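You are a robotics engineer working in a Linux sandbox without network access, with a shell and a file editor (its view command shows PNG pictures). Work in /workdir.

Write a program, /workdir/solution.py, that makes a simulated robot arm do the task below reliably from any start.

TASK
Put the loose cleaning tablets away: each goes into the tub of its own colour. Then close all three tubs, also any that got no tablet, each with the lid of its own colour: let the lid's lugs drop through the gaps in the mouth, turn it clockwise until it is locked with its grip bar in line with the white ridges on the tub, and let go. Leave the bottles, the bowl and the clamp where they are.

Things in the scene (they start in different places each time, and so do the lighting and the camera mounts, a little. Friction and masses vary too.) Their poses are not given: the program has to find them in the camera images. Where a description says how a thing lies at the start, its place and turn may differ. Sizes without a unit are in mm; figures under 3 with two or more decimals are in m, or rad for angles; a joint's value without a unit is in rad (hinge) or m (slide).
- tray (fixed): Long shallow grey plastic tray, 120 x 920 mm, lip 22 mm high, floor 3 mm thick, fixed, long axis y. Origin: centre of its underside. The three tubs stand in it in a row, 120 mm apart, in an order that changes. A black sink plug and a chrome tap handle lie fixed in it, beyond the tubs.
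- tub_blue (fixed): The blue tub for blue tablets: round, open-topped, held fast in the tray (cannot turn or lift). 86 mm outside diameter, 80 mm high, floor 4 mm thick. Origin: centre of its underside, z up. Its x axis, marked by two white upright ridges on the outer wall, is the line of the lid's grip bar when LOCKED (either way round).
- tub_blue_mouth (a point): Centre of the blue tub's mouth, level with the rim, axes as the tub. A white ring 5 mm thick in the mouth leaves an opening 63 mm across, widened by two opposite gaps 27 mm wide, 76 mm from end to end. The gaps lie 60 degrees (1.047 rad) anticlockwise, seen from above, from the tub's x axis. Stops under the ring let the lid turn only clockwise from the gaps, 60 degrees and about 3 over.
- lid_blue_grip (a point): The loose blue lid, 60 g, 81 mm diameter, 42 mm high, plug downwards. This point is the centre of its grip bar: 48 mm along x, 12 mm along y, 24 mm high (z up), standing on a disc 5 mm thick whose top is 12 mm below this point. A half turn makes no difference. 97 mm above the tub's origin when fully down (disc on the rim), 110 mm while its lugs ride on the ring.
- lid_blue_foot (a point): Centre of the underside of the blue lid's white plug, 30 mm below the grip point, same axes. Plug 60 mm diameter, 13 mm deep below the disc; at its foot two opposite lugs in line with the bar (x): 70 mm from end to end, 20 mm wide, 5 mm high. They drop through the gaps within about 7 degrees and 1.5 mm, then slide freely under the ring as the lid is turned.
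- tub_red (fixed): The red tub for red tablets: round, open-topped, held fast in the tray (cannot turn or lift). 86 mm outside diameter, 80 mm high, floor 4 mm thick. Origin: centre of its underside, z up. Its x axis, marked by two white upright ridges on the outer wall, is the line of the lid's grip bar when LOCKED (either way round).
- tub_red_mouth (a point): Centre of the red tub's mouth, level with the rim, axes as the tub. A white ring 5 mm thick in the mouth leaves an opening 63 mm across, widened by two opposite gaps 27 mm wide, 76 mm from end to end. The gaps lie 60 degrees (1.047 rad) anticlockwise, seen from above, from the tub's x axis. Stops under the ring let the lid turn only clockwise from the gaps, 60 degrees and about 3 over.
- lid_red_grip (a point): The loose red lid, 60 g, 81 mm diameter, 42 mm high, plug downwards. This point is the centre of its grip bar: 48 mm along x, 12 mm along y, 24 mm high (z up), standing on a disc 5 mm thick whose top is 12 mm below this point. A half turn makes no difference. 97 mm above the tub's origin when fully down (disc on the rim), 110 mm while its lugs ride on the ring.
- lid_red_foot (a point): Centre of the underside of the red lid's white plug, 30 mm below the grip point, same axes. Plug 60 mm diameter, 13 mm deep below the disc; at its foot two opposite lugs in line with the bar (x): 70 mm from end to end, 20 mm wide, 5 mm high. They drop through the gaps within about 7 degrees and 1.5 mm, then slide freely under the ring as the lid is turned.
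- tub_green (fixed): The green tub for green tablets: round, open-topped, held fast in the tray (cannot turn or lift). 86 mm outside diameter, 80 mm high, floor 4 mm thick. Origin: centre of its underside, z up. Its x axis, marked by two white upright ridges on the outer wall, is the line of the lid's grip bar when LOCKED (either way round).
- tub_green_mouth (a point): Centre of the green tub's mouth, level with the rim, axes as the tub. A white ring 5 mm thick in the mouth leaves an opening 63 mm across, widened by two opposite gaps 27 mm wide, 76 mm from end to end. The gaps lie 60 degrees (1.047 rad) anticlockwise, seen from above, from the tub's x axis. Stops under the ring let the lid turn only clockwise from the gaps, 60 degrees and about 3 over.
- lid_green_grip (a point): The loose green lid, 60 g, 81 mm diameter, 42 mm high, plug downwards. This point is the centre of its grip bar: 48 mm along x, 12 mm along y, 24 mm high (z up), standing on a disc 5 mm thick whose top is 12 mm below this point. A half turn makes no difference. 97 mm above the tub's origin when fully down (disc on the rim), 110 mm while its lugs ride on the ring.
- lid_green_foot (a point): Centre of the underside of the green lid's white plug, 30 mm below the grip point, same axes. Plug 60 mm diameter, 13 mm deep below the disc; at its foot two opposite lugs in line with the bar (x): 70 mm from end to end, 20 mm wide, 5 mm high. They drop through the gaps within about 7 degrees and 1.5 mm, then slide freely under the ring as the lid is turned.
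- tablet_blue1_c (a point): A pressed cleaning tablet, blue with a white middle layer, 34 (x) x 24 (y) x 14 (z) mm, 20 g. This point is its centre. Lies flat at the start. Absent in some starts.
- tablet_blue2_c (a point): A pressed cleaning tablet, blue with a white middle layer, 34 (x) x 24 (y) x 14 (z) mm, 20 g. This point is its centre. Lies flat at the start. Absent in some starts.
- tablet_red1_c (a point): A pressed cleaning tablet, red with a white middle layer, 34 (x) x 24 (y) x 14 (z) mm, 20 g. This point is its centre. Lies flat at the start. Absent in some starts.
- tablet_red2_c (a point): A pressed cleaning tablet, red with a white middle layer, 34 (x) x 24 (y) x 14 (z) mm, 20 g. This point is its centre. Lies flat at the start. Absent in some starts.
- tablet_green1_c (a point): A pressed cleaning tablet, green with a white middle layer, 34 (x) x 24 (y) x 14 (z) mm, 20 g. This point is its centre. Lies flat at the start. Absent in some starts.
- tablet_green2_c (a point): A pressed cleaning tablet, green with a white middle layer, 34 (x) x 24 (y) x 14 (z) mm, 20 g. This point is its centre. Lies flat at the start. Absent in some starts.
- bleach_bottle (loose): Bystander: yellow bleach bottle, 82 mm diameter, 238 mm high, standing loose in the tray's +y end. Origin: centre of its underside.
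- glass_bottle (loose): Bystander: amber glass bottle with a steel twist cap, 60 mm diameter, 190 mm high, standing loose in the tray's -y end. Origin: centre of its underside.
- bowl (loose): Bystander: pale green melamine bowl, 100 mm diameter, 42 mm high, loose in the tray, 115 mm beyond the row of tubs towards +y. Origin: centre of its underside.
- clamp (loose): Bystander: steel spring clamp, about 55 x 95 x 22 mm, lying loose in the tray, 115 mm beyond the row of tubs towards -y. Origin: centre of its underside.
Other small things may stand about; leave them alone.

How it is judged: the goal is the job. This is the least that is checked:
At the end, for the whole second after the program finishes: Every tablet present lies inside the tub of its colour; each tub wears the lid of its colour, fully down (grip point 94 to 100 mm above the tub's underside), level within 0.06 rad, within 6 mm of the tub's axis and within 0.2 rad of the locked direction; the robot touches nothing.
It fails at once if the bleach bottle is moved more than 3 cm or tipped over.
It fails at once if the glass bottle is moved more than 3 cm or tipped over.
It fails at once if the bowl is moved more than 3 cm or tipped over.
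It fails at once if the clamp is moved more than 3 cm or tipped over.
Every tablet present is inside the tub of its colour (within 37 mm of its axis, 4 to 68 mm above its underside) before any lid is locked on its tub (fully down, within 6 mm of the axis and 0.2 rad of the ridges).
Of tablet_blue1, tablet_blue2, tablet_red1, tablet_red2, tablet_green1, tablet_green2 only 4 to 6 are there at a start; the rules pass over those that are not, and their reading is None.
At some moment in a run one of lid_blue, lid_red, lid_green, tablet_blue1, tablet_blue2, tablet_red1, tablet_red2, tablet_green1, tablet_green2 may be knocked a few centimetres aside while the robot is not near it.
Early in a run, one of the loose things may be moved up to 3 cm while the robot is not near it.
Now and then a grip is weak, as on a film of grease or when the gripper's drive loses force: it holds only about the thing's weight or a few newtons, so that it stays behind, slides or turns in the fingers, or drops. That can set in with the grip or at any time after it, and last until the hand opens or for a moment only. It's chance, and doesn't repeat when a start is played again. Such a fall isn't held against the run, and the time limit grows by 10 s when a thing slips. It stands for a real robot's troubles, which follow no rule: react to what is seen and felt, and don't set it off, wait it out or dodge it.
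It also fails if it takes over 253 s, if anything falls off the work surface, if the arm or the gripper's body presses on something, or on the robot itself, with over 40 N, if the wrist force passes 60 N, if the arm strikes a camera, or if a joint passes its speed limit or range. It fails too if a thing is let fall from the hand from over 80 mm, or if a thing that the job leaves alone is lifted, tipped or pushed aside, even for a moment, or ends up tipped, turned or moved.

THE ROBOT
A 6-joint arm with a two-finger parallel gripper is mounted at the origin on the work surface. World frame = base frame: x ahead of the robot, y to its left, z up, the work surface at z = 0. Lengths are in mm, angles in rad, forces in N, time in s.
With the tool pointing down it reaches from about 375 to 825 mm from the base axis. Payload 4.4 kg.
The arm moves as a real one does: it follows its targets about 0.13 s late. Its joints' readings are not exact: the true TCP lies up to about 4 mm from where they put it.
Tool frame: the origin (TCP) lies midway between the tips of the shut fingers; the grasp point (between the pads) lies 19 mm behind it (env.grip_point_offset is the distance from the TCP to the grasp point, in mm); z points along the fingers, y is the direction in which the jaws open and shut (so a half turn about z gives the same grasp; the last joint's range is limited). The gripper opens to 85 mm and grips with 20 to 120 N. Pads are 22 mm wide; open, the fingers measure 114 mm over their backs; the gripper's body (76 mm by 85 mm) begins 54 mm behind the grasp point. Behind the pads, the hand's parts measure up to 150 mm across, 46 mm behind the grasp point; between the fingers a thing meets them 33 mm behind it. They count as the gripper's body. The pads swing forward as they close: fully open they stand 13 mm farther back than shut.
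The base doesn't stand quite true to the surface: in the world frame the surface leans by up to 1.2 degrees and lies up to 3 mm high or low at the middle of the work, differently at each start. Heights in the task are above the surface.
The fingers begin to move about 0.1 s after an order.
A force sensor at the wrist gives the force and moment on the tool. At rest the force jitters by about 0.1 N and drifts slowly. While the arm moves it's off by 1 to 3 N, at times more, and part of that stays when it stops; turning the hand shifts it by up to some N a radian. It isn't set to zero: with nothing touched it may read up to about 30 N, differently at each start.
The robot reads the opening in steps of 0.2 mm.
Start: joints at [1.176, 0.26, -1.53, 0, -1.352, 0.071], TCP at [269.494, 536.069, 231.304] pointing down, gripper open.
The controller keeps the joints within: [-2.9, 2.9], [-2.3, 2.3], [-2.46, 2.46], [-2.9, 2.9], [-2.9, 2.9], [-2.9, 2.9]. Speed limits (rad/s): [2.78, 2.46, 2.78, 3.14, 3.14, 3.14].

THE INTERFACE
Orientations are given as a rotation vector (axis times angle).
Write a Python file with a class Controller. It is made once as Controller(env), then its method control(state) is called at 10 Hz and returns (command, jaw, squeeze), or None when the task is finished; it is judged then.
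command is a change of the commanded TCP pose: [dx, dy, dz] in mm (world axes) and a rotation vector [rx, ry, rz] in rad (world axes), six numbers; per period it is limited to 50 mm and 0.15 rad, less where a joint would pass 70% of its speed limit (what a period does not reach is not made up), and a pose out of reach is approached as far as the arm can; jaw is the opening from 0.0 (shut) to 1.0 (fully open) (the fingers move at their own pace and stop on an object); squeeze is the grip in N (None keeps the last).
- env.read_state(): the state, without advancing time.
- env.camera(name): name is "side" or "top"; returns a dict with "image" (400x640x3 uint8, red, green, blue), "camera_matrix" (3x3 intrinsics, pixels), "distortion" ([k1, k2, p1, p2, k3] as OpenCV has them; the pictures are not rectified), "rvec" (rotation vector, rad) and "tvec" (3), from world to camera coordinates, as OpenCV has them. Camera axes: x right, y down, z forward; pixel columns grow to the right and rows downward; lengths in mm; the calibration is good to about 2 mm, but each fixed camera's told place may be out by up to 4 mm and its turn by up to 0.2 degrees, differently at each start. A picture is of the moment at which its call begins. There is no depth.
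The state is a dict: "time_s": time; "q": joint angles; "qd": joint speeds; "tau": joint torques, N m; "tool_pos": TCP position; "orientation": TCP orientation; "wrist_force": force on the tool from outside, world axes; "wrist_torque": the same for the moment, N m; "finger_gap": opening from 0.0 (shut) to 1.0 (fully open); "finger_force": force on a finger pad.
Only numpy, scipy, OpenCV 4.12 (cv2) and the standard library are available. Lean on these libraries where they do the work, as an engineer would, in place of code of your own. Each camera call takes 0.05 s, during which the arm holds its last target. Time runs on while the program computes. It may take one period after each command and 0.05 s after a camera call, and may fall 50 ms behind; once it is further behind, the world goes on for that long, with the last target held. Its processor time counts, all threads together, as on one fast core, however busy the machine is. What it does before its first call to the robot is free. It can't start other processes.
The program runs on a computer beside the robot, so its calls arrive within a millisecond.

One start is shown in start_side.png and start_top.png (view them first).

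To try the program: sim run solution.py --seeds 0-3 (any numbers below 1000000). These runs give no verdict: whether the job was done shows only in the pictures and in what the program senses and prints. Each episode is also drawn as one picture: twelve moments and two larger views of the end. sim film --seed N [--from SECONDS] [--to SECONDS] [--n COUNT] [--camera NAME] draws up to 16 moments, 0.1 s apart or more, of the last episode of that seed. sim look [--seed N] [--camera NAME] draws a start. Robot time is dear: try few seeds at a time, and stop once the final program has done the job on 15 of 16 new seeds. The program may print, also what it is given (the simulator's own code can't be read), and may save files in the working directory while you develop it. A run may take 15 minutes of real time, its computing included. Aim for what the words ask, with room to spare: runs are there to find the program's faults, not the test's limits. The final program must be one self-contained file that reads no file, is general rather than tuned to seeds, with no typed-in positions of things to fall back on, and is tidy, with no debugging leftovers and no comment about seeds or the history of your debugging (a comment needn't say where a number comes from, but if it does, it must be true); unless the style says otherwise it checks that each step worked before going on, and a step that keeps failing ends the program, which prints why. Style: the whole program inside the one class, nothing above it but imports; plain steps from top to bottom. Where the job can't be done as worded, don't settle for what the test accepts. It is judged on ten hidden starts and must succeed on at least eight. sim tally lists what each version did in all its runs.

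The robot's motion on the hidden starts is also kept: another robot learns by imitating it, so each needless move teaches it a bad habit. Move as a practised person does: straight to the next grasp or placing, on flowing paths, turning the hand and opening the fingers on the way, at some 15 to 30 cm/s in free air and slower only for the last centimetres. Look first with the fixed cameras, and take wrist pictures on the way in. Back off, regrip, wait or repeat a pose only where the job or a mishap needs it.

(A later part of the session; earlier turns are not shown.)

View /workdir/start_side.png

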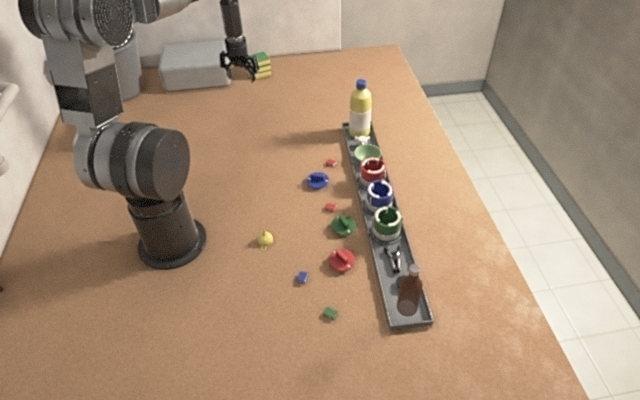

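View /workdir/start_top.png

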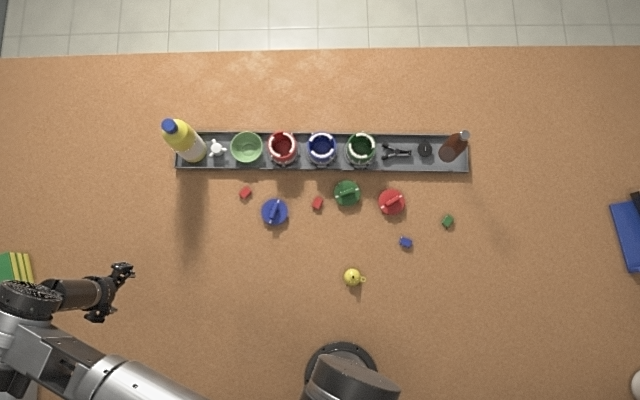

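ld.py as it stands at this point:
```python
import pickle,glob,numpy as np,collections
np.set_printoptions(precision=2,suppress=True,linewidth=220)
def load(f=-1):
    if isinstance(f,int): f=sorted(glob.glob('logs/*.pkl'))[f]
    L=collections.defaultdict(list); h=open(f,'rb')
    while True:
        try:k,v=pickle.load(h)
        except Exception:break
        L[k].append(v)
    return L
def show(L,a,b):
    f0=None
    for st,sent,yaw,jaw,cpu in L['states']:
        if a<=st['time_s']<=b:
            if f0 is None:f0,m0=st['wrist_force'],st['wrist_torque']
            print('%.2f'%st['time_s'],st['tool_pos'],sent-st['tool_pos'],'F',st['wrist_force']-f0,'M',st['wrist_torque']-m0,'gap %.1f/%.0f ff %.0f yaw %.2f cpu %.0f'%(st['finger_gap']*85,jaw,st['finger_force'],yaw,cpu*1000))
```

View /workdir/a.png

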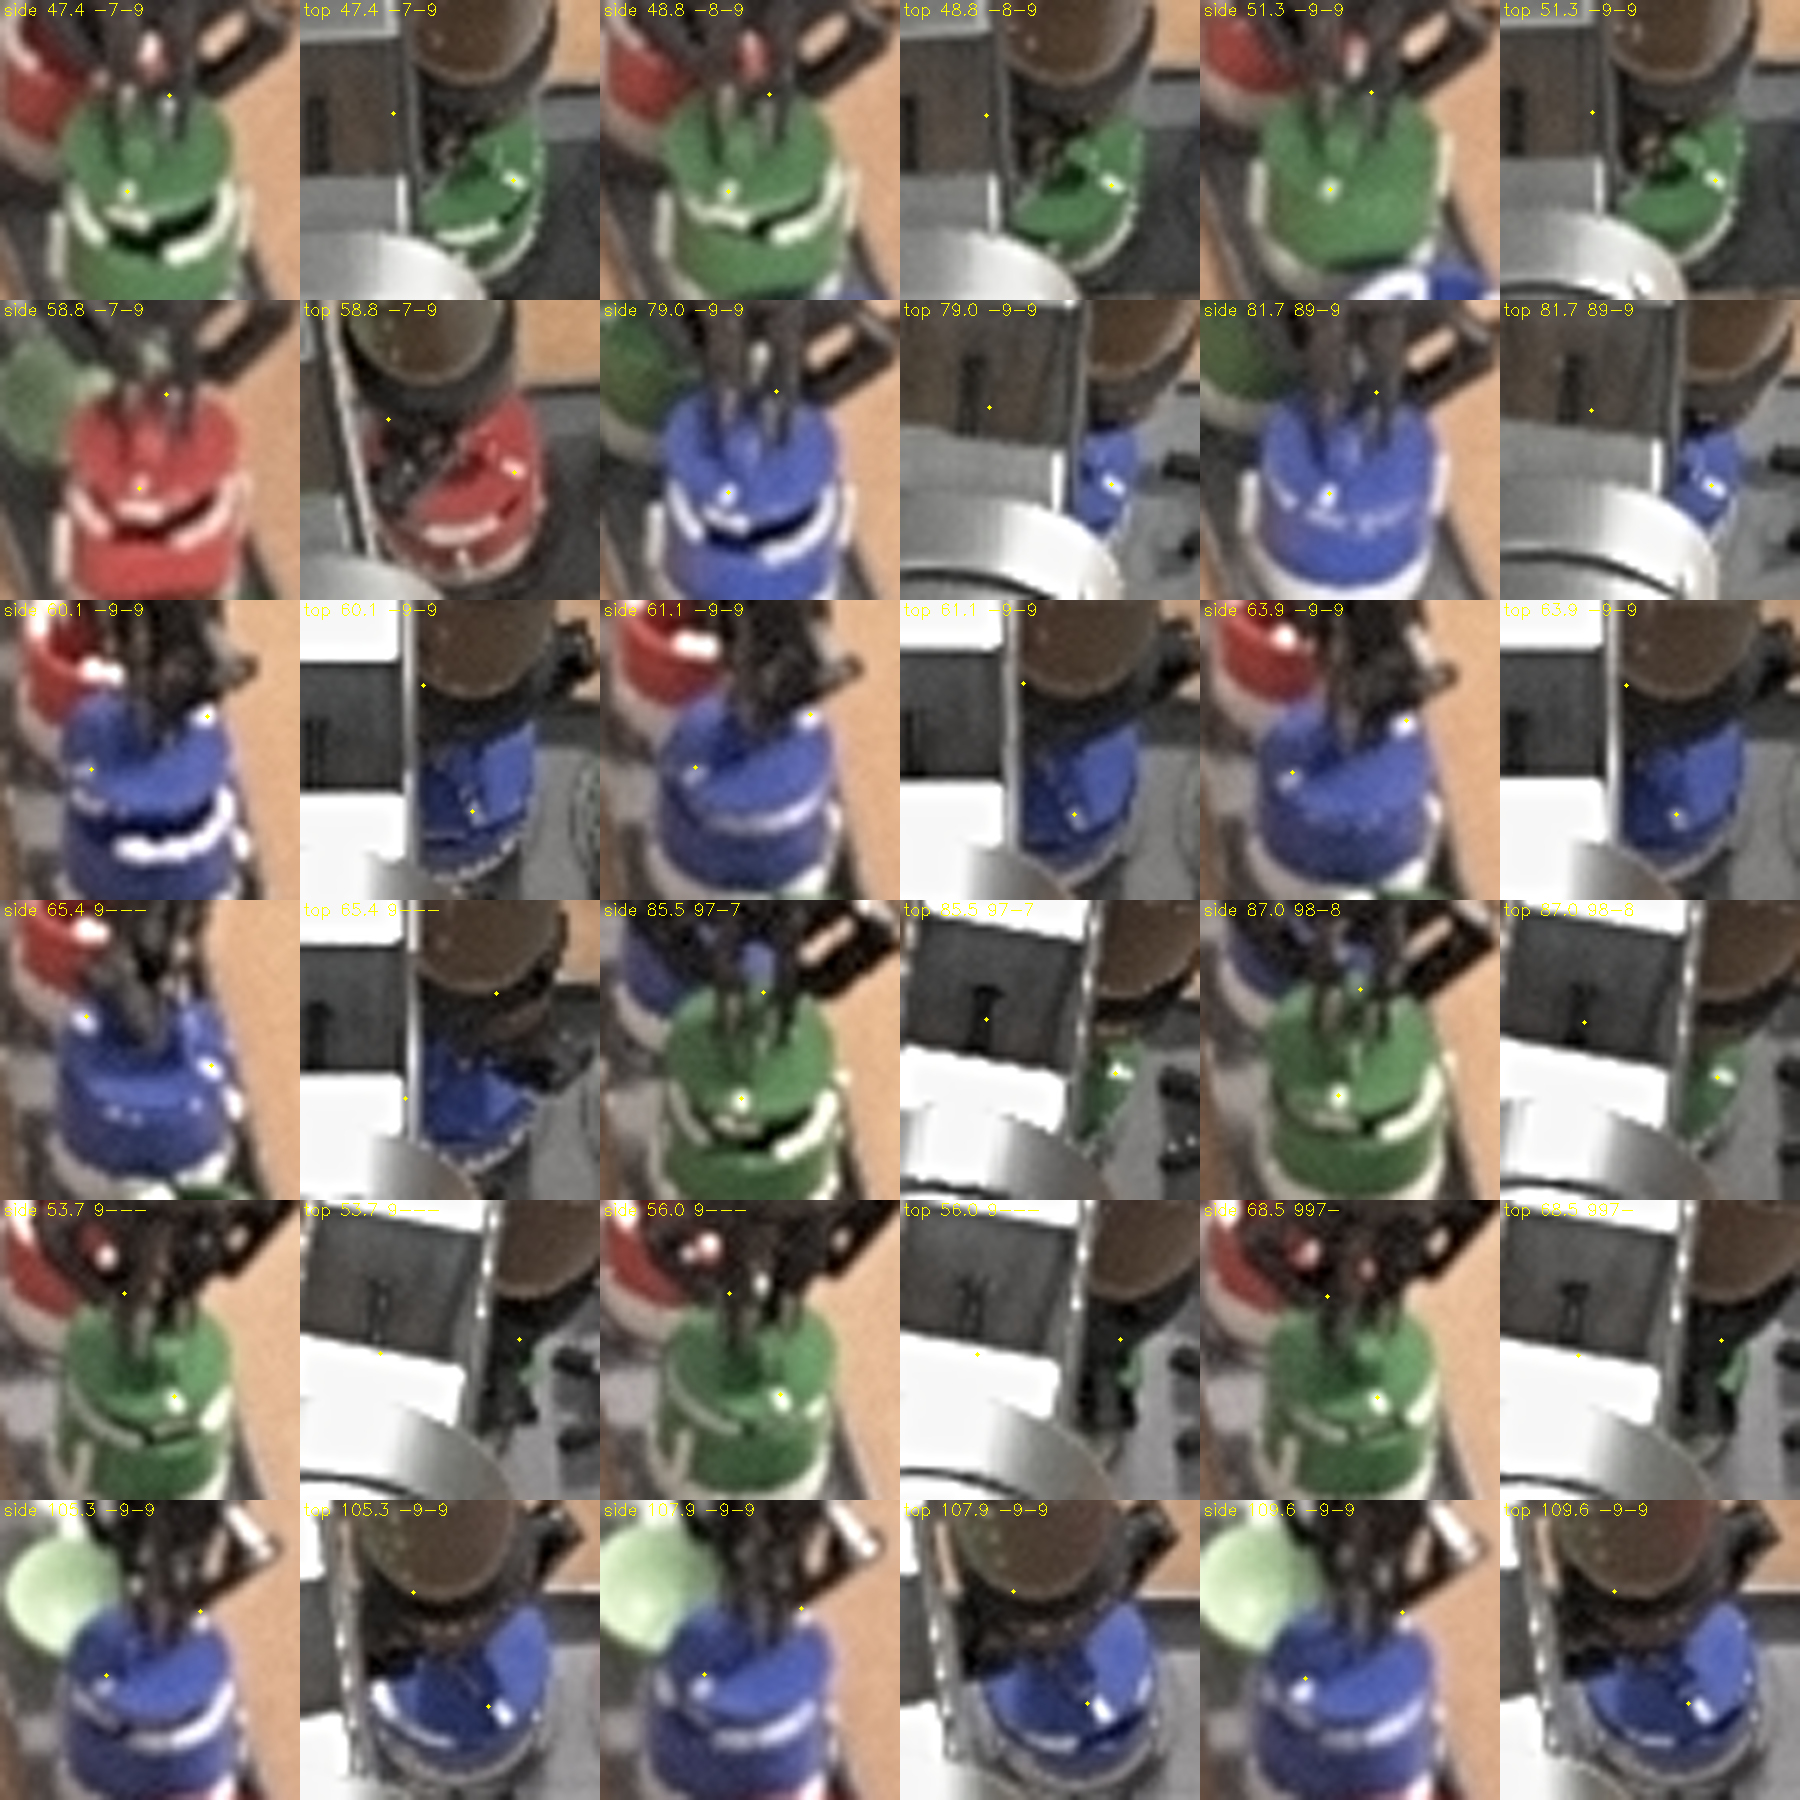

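```bash
cd /workdir; python3 -c "
from ld import *
def sh(f,a,b):
    L=load(f)
    for st,sent,yaw,jaw,cpu in L['states']:
        if a<=st['time_s']<=b: print('%.2f'%st['time_s'],sent,st['tool_pos']-sent,st['qd'][[0,1,2,4]]*100,st['tau'][:3],'%.1f'%st['wrist_force'][2])
    print()
sh('logs/220795_7984.pkl',9.8,12.5);sh('logs/220795_7984.pkl',44,45.6);sh('logs/220795_7984.pkl',78.4,81.3);sh('logs/220794_7983.pkl',31,33);sh('logs/220795_7982.pkl',22.2,24.2)
"
```

```text
9.82 [559.48  60.37  91.96] [-9.61 57.54  0.06] [-46.72  -1.34  -0.05  -4.82] [-30.83 -73.02  27.46] -1.9
9.92 [565.55  34.77  94.07] [-12.43  56.7   -1.84] [-46.64  -0.05  -0.12  -5.55] [-30.15 -57.85  61.97] -3.5
10.02 [571.62   9.17  96.19] [-15.13  56.17  -2.58] [-46.52  -0.05   7.46  -6.19] [-29.65 -13.23  80.59] -4.2
10.12 [577.69 -16.42  98.3 ] [-14.48  56.36  -0.36] [-45.82   4.    14.97  -6.79] [-29.53  15.76  73.81] -2.2
10.22 [584.04 -41.95 100.39] [-13.68  56.46   1.36] [-45.32   9.67  18.5   -7.69] [-29.16  14.81  69.69] -1.5
10.32 [592.72 -66.79 102.22] [-16.24  55.72   1.75] [-44.39  14.07  21.37  -8.44] [-28.47   6.67  72.86] -3.2
10.42 [604.93 -90.11 103.63] [-22.51  53.56   2.03] [-43.05  18.36  27.01  -9.93] [-26.01  16.87  84.  ] -3.7
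10.52 [ 621.29 -110.04  104.36] [-31.1   48.61   3.45] [-40.21  25.4   37.9  -12.29] [-21.85  41.43  96.5 ] -4.1
10.62 [ 639.07 -123.28  104.28] [-37.65  38.33   5.97] [-34.92  36.    51.98 -15.11] [-14.65  60.16 104.66] -4.1
10.72 [ 654.27 -132.67  103.19] [-37.65  27.11   8.82] [-25.9   46.24  63.89 -17.14] [-3.98 40.66 95.63] -2.6
10.82 [ 665.64 -139.71  100.82] [-31.67  18.65  10.91] [-16.31  49.96  65.17 -16.08] [ -5.97 -17.06  72.03] -3.1
10.92 [ 672.76 -144.13   96.6 ] [-22.86  12.42  12.48] [-10.14  44.71  55.01 -12.26] [-12.99 -71.02  53.18] -2.4
11.02 [ 674.18 -145.05   90.31] [-12.06   5.91  14.75] [-6.66 34.   39.24 -6.61] [-15.22 -97.53  42.42] -3.0
11.12 [ 674.11 -145.03   85.34] [-3.81  1.07 15.05] [-3.34 21.75 20.26  0.01] [ -11.46 -107.48   27.84] -2.9
11.22 [ 674.05 -145.02   81.74] [-2.16 -0.21 12.57] [ 0.09 10.65  1.78 -0.09] [-15.23 -97.44  35.95] -3.0
11.32 [ 674.01 -145.01   78.74] [-1.73 -0.28 10.88] [ 0.1   3.9   0.09 11.14] [-11.35 -68.05  32.41] -3.4
11.42 [ 673.96 -144.99   75.74] [ 0.81 -0.67 11.94] [0.   2.38 0.09 7.27] [ -8.37 -40.05  21.86] -3.6
11.52 [ 673.92 -144.98   72.74] [ 2.51 -0.93 12.88] [-0.01  3.73  0.01  6.17] [ -5.81 -29.51   8.64] -3.2
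11.62 [ 673.87 -144.97   69.74] [ 3.21 -1.05 12.4 ] [ 0.11  5.31 -1.94  5.73] [ -3.45 -34.49  -0.13] -3.3
11.72 [ 673.83 -144.96   66.74] [ 1.91 -0.85  9.98] [-0.06  5.61 -4.05  5.2 ] [ -0.86 -44.42   5.73] -3.1
11.82 [ 673.78 -144.95   63.74] [ 0.34 -0.62  7.66] [-0.03  4.64 -3.22  4.87] [  1.56 -50.54  10.05] -3.3
11.92 [ 673.74 -144.94   60.74] [-0.19 -0.54  6.8 ] [-0.01  3.32 -1.73  5.12] [  4.04 -49.7    9.17] -3.2
12.02 [ 673.72 -144.94   59.74] [ 0.02 -0.58  5.07] [-0.03  2.78 -1.16  4.9 ] [  6.48 -44.75   7.03] -3.4
12.12 [ 673.72 -144.94   59.74] [ 0.12 -0.59  2.63] [ 0.04  2.37 -1.14  3.22] [  8.92 -48.15   7.6 ] -3.6
12.22 [ 673.72 -144.94   59.74] [-0.18 -0.55  0.85] [-0.    1.25 -0.63  1.2 ] [ 11.45 -53.57   8.95] -3.2
12.32 [ 673.72 -144.94   59.74] [-0.25 -0.54  0.32] [-0.06 -0.17  0.05  0.2 ] [ 13.89 -52.     8.49] -3.3

44.07 [493.27  89.16  65.  ] [14.81 -4.67 41.1 ] [ 17.65 -11.91 -33.29  25.41] [ 6.42 33.93 17.29] -1.7
44.22 [492.71  89.45  51.84] [ 6.03  1.02 38.68] [  3.05  10.22 -12.36  26.04] [ 4.77 96.61 22.1 ] -2.3
44.32 [492.31  89.67  42.27] [ 6.5  1.2 34.9] [ 0.05 25.87 -7.24 29.41] [14.75 75.01  3.41] -2.6
44.42 [492.01  89.83  35.37] [ 3.97  0.33 23.78] [-0.16 30.07 -7.71 24.45] [ 17.79 -17.12   1.81] -2.9
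44.52 [491.8   89.94  30.38] [-0.49 -0.99 12.26] [ 0.12 21.59 -6.43 18.63] [ 22.43 -80.67   8.18] -3.3
44.62 [491.65  90.02  26.81] [-2.47 -1.58  6.1 ] [ 0.72  9.1  -3.49 13.63] [ 24.06 -79.52   9.5 ] -3.2
44.72 [491.55  90.08  24.24] [-1.26 -0.81  5.31] [ 1.12  1.46 -1.39  9.83] [ 20.04 -40.65   5.93] -3.7
44.82 [491.47  90.12  22.39] [0.88 0.17 6.47] [ 0.64  0.29 -0.95  6.92] [19.2  -5.9   2.91] -2.8
44.92 [491.4   90.15  20.91] [1.93 0.63 6.81] [ 0.26  2.75 -0.91  5.06] [19.41  3.89  2.41] -3.0
45.02 [491.4   90.15  20.91] [1.52 0.62 4.43] [ 0.09  4.73 -1.06  3.83] [19.85 -5.69  3.19] -3.2
45.12 [491.4   90.15  20.91] [0.52 0.38 1.71] [-0.07  4.28 -0.59  1.68] [ 20.14 -25.54   4.32] -2.9
45.22 [491.4   90.15  20.91] [-0.29  0.16  0.13] [-0.04  1.37  0.02  0.39] [ 20.14 -32.29   4.23] -3.0
45.32 [491.4   90.15  20.91] [-0.31  0.16 -0.07] [ 0.12 -0.03 -0.02  0.19] [ 20.12 -30.44   4.06] -2.9
45.42 [491.45  90.14  24.16] [-0.25  0.19 -3.25] [-0.14  0.37  0.57 -0.58] [ 20.18 -34.31   4.25] 15.2
45.52 [491.53  90.12  29.29] [-0.31  0.22 -8.36] [ 0.13  0.03 -0.01 -0.09] [ 20.08 -61.27   6.32] 12.2

78.42 [ 655.87 -135.45  115.15] [-26.98  19.27   7.94] [-13.3   49.28  60.86 -13.88] [-12.03 -64.85  60.9 ] -2.7
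78.52 [ 663.04 -139.87  114.75] [-19.56  14.51   5.91] [ -9.36  38.58  48.51 -11.9 ] [-14.9  -91.97  53.32] -2.5
78.62 [ 668.12 -143.02  114.48] [-13.66  10.9    4.74] [-6.51 26.97 36.26 -9.43] [-16.3  -92.94  52.19] -3.0
78.72 [ 671.68 -145.21  114.28] [-9.18  8.13  4.78] [-4.3  18.22 26.18 -7.34] [-16.78 -72.89  54.17] -3.4
78.82 [ 674.26 -146.81  114.14] [-6.11  5.65  5.13] [-2.69 13.58 18.59 -5.24] [-18.04 -53.95  55.85] -3.4
78.92 [ 675.7  -145.2   110.63] [-3.81  1.47  7.92] [-1.83 11.25 13.45 -3.99] [-19.63 -49.23  57.77] -2.9
79.12 [ 675.01 -144.53  107.14] [-0.22 -1.47  8.03] [-0.11  3.82  1.09 -0.13] [-11.06 -53.13  55.08] -3.4
79.22 [ 675.28 -144.51  104.11] [-1.15 -1.51  8.87] [-0.04  3.11 -0.02 -0.02] [  0.54 -44.77  48.63] -3.7
79.32 [ 675.22 -144.45  102.29] [-1.05 -1.64  8.69] [ 0.11  2.92 -0.06  8.45] [  8.35 -39.15  32.59] -3.0
79.42 [ 674.14 -144.26  101.58] [ 2.14 -2.22  7.21] [ 0.04  3.33 -0.04  5.63] [ 15.36 -41.86  18.14] -3.5
79.52 [ 674.07 -144.24  101.58] [ 3.18 -2.41  5.08] [-0.02  2.02 -1.54  4.41] [ 22.89 -58.6   -2.06] -2.9
79.62 [ 674.16 -144.35  101.58] [ 2.01 -1.94  2.72] [ 1.1   0.12 -5.73  1.92] [ 23.4  -61.25   5.03] -2.8
79.72 [ 675.14 -144.95  101.57] [-0.98 -0.13  0.4 ] [ 1.18  0.02 -3.44  0.76] [ 19.77 -65.27  15.09] -3.0
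79.82 [ 675.37 -145.28  101.56] [-1.66  0.89 -0.21] [ 0.34 -0.02 -0.08  0.2 ] [ 18.43 -55.51  21.31] -3.3
79.92 [ 675.37 -145.32  101.56] [-1.65  0.99 -0.22] [-0.01 -0.01  0.05 -0.05] [ 17.54 -43.1   35.39] -3.3
80.02 [ 675.37 -145.32  101.56] [-1.65  0.99 -0.22] [-0.1   0.1  -0.1  -0.03] [ 15.88 -36.34  46.11] -3.3
80.12 [ 675.4  -145.32  101.56] [-1.75  1.01 -0.43] [-0.08  0.67  0.02 -0.15] [ 14.86 -37.66  55.46] -3.1
80.22 [ 675.52 -145.34  101.56] [-2.12  1.05 -1.11] [-0.05  1.21 -0.1  -0.06] [ 13.61 -43.34  64.99] -3.4
80.32 [ 675.42 -145.33  101.56] [-1.83  1.02 -1.43] [ 0.03  0.78  2.02 -0.08] [ 12.32 -46.28  66.54] -3.6
80.42 [ 674.8  -145.23  100.57] [0.01 0.75 0.39] [ 0.09  0.26  2.27 -0.05] [ 10.89 -47.57  60.02] -3.7
80.52 [ 674.45 -145.18   99.58] [1.03 0.59 1.96] [ 0.09  0.13 -0.19  0.  ] [  9.54 -51.69  54.44] -3.4
80.62 [ 674.44 -145.17   98.58] [1.05 0.57 2.96] [-0.    0.03  0.02  0.04] [  8.16 -55.8   41.65] -3.5
80.72 [ 674.12 -145.12   97.58] [1.97 0.44 3.92] [ 0.04  0.11 -0.04  0.96] [  6.89 -54.12  29.29] -2.8
80.82 [ 673.99 -145.09   96.58] [2.34 0.35 4.91] [-0.07 -0.07 -0.    0.54] [  6.02 -51.48  17.28] -1.3
80.92 [ 673.98 -145.07   95.58] [2.56 0.3  5.89] [ 0.01  0.05 -0.08  0.5 ] [  6.14 -47.6   10.56] 0.1
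81.02 [ 673.96 -145.05   94.58] [2.69 0.25 6.73] [ 0.   -0.02 -1.06  1.57] [  6.24 -40.96  10.58] 1.5
81.12 [ 673.95 -144.94   93.58] [ 2.51 -0.07  7.01] [-0.1   0.5  -1.39  1.89] [  6.38 -35.85  14.77] 1.4
81.22 [ 673.93 -144.89   92.58] [ 2.39 -0.22  6.97] [-0.04  1.28 -0.65  1.55] [  6.96 -40.41  14.16] 1.8

31.08 [589.46  99.22 108.08] [-49.8    4.91  -6.8 ] [-10.36  26.85  64.73 -32.02] [-28.68 136.9  109.46] -10.3
31.18 [610.76  98.79 109.98] [-47.92   5.04   3.4 ] [-11.49  46.46  76.03 -28.82] [-24.55  98.24  94.52] -10.2
31.28 [627.97  98.47 109.58] [-40.92   4.78   9.74] [-10.49  55.24  75.32 -23.1 ] [-20.1   19.16  70.68] -10.9
31.38 [640.82  98.25 107.49] [-32.07   4.3   12.38] [ -8.42  52.45  64.87 -16.94] [-17.83 -47.7   55.92] -9.7
31.48 [648.61  98.16 103.09] [-22.35   3.78  14.58] [ -6.1   42.83  50.83 -11.19] [-17.59 -79.62  50.46] -11.1
31.58 [650.    98.21  96.82] [-10.15   3.4   18.04] [-4.16 31.41 36.01 -4.56] [-17.5  -87.98  42.56] -11.0
31.68 [650.05  98.26  91.98] [-1.17  3.17 19.03] [-2.41 20.75 17.25  0.01] [-18.42 -87.72  24.42] -10.0
31.78 [650.09  98.3   88.45] [-0.73  2.01 15.48] [-1.16 11.76 -0.42 -0.03] [-19.24 -79.67  33.61] -10.6
31.88 [650.13  98.34  85.45] [ 0.53  1.66 12.95] [-0.63  5.97  0.07 10.27] [-20.54 -59.57  19.64] -11.0
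31.98 [650.16  98.37  82.45] [ 2.42  1.73 13.  ] [-0.38  3.91 -0.04  7.25] [-21.22 -38.6    3.94] -11.1
32.08 [650.19  98.41  79.45] [ 3.18  1.63 12.87] [-0.42  4.24 -3.03  6.25] [-21.4  -28.34   0.16] -10.8
32.18 [650.23  98.44  76.45] [ 1.91  1.18 10.93] [-0.21  5.31 -4.23  5.64] [-21.38 -30.19   6.7 ] -10.9
32.28 [650.26  98.48  73.45] [0.53 0.75 8.74] [-0.06  5.54 -2.71  5.33] [-21.36 -37.58   9.43] -10.7
32.38 [650.29  98.51  70.45] [-0.03  0.55  7.45] [-0.01  4.94 -1.46  5.45] [-21.34 -42.08   7.88] -10.5
32.48 [650.33  98.55  67.45] [-0.03  0.51  7.08] [ 0.07  3.75 -1.16  5.07] [-21.33 -41.49   6.16] -10.5
32.58 [650.34  98.56  66.45] [0.1  0.52 5.16] [ 0.11  3.39 -1.31  5.1 ] [-20.97 -37.83   5.94] -10.6
32.68 [650.34  98.56  66.45] [0.04 0.5  2.44] [ 0.04  2.93 -1.23  3.54] [-20.75 -43.21   7.37] -10.8
32.78 [650.34  98.56  66.45] [-0.26  0.42  0.55] [ 0.1   1.49 -0.52  1.39] [-20.48 -49.48   8.19] -10.7
32.88 [650.34  98.56  66.45] [-0.26  0.43  0.1 ] [0.02 0.02 0.03 0.51] [-20.28 -47.72   7.77] -10.7

22.27 [598.53 -54.81 109.09] [-41.42 -32.37   4.18] [ 29.13  34.21  59.58 -23.39] [27.25 90.55 87.09] 1.0
22.37 [613.93 -44.29 108.62] [-35.39 -27.96  10.3 ] [ 27.22  44.32  60.22 -17.6 ] [18.26 31.49 70.37] 0.4
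22.47 [625.51 -36.38 106.69] [-27.75 -21.96  12.69] [ 22.1   44.26  52.85 -12.61] [ 13.94 -30.28  58.23] 1.6
22.57 [632.95 -31.33 102.73] [-19.64 -15.53  14.43] [16.57 37.16 42.23 -8.2 ] [ 13.23 -64.87  52.67] 0.7
22.67 [634.74 -30.15  96.45] [-9.28 -8.01 17.89] [11.52 28.15 30.47 -2.81] [ 12.94 -72.05  46.47] 0.7
22.77 [634.82 -30.14  91.36] [-1.37 -2.22 18.95] [ 6.42 20.55 15.3   0.04] [ 10.4  -65.5   30.48] -0.0
22.87 [634.88 -30.14  87.69] [-1.22  0.33 15.14] [ 1.83 13.48 -0.27  3.97] [ 13.9  -69.95  37.77] -0.5
22.97 [634.92 -30.13  84.69] [ 0.13  0.72 11.69] [ 0.04  7.35 -0.17 10.37] [ 19.42 -61.77  24.63] -0.0
23.07 [634.97 -30.12  81.69] [ 1.89  0.06 11.37] [0.   4.04 0.02 7.69] [ 21.82 -43.92   9.79] -0.3
23.17 [635.01 -30.12  78.69] [ 3.29 -0.1  12.  ] [-0.08  3.54 -1.58  6.41] [ 24.77 -29.31  -1.49] 0.3
23.27 [635.06 -30.11  75.69] [ 2.65 -0.09 11.13] [ 0.82  4.46 -3.96  5.77] [ 22.21 -24.97   3.54] 0.0
23.37 [635.1  -30.11  72.69] [1.12 0.32 9.26] [ 0.63  5.34 -3.16  5.39] [ 19.43 -29.8    8.26] 0.2
23.47 [635.15 -30.1   69.69] [0.23 0.48 7.82] [-0.02  5.06 -1.8   5.35] [ 19.76 -35.75   7.98] -0.5
23.57 [635.19 -30.1   66.69] [0.06 0.45 7.21] [ 0.05  4.38 -1.25  5.53] [ 19.97 -37.92   5.91] -0.3
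23.67 [635.21 -30.09  65.69] [0.15 0.43 5.13] [-0.06  3.87 -1.25  5.2 ] [ 19.58 -36.08   5.14] -0.1
23.77 [635.21 -30.09  65.69] [0.07 0.41 2.35] [ 0.1   3.1  -1.2   3.42] [ 19.15 -41.5    6.51] -0.1
23.87 [635.21 -30.09  65.69] [-0.23  0.4   0.52] [-0.13  1.35 -0.5   1.3 ] [ 18.88 -47.15   7.58] -0.0
23.97 [635.21 -30.09  65.69] [-0.19  0.39  0.14] [ 0.09 -0.   -0.03  0.47] [ 18.41 -45.43   7.08] 0.2
24.17 [635.16 -30.1   69.02] [-0.05  0.39 -3.18] [-0.07 -0.06 -0.03 -0.  ] [ 17.61 -50.27   7.43] 0.2
```

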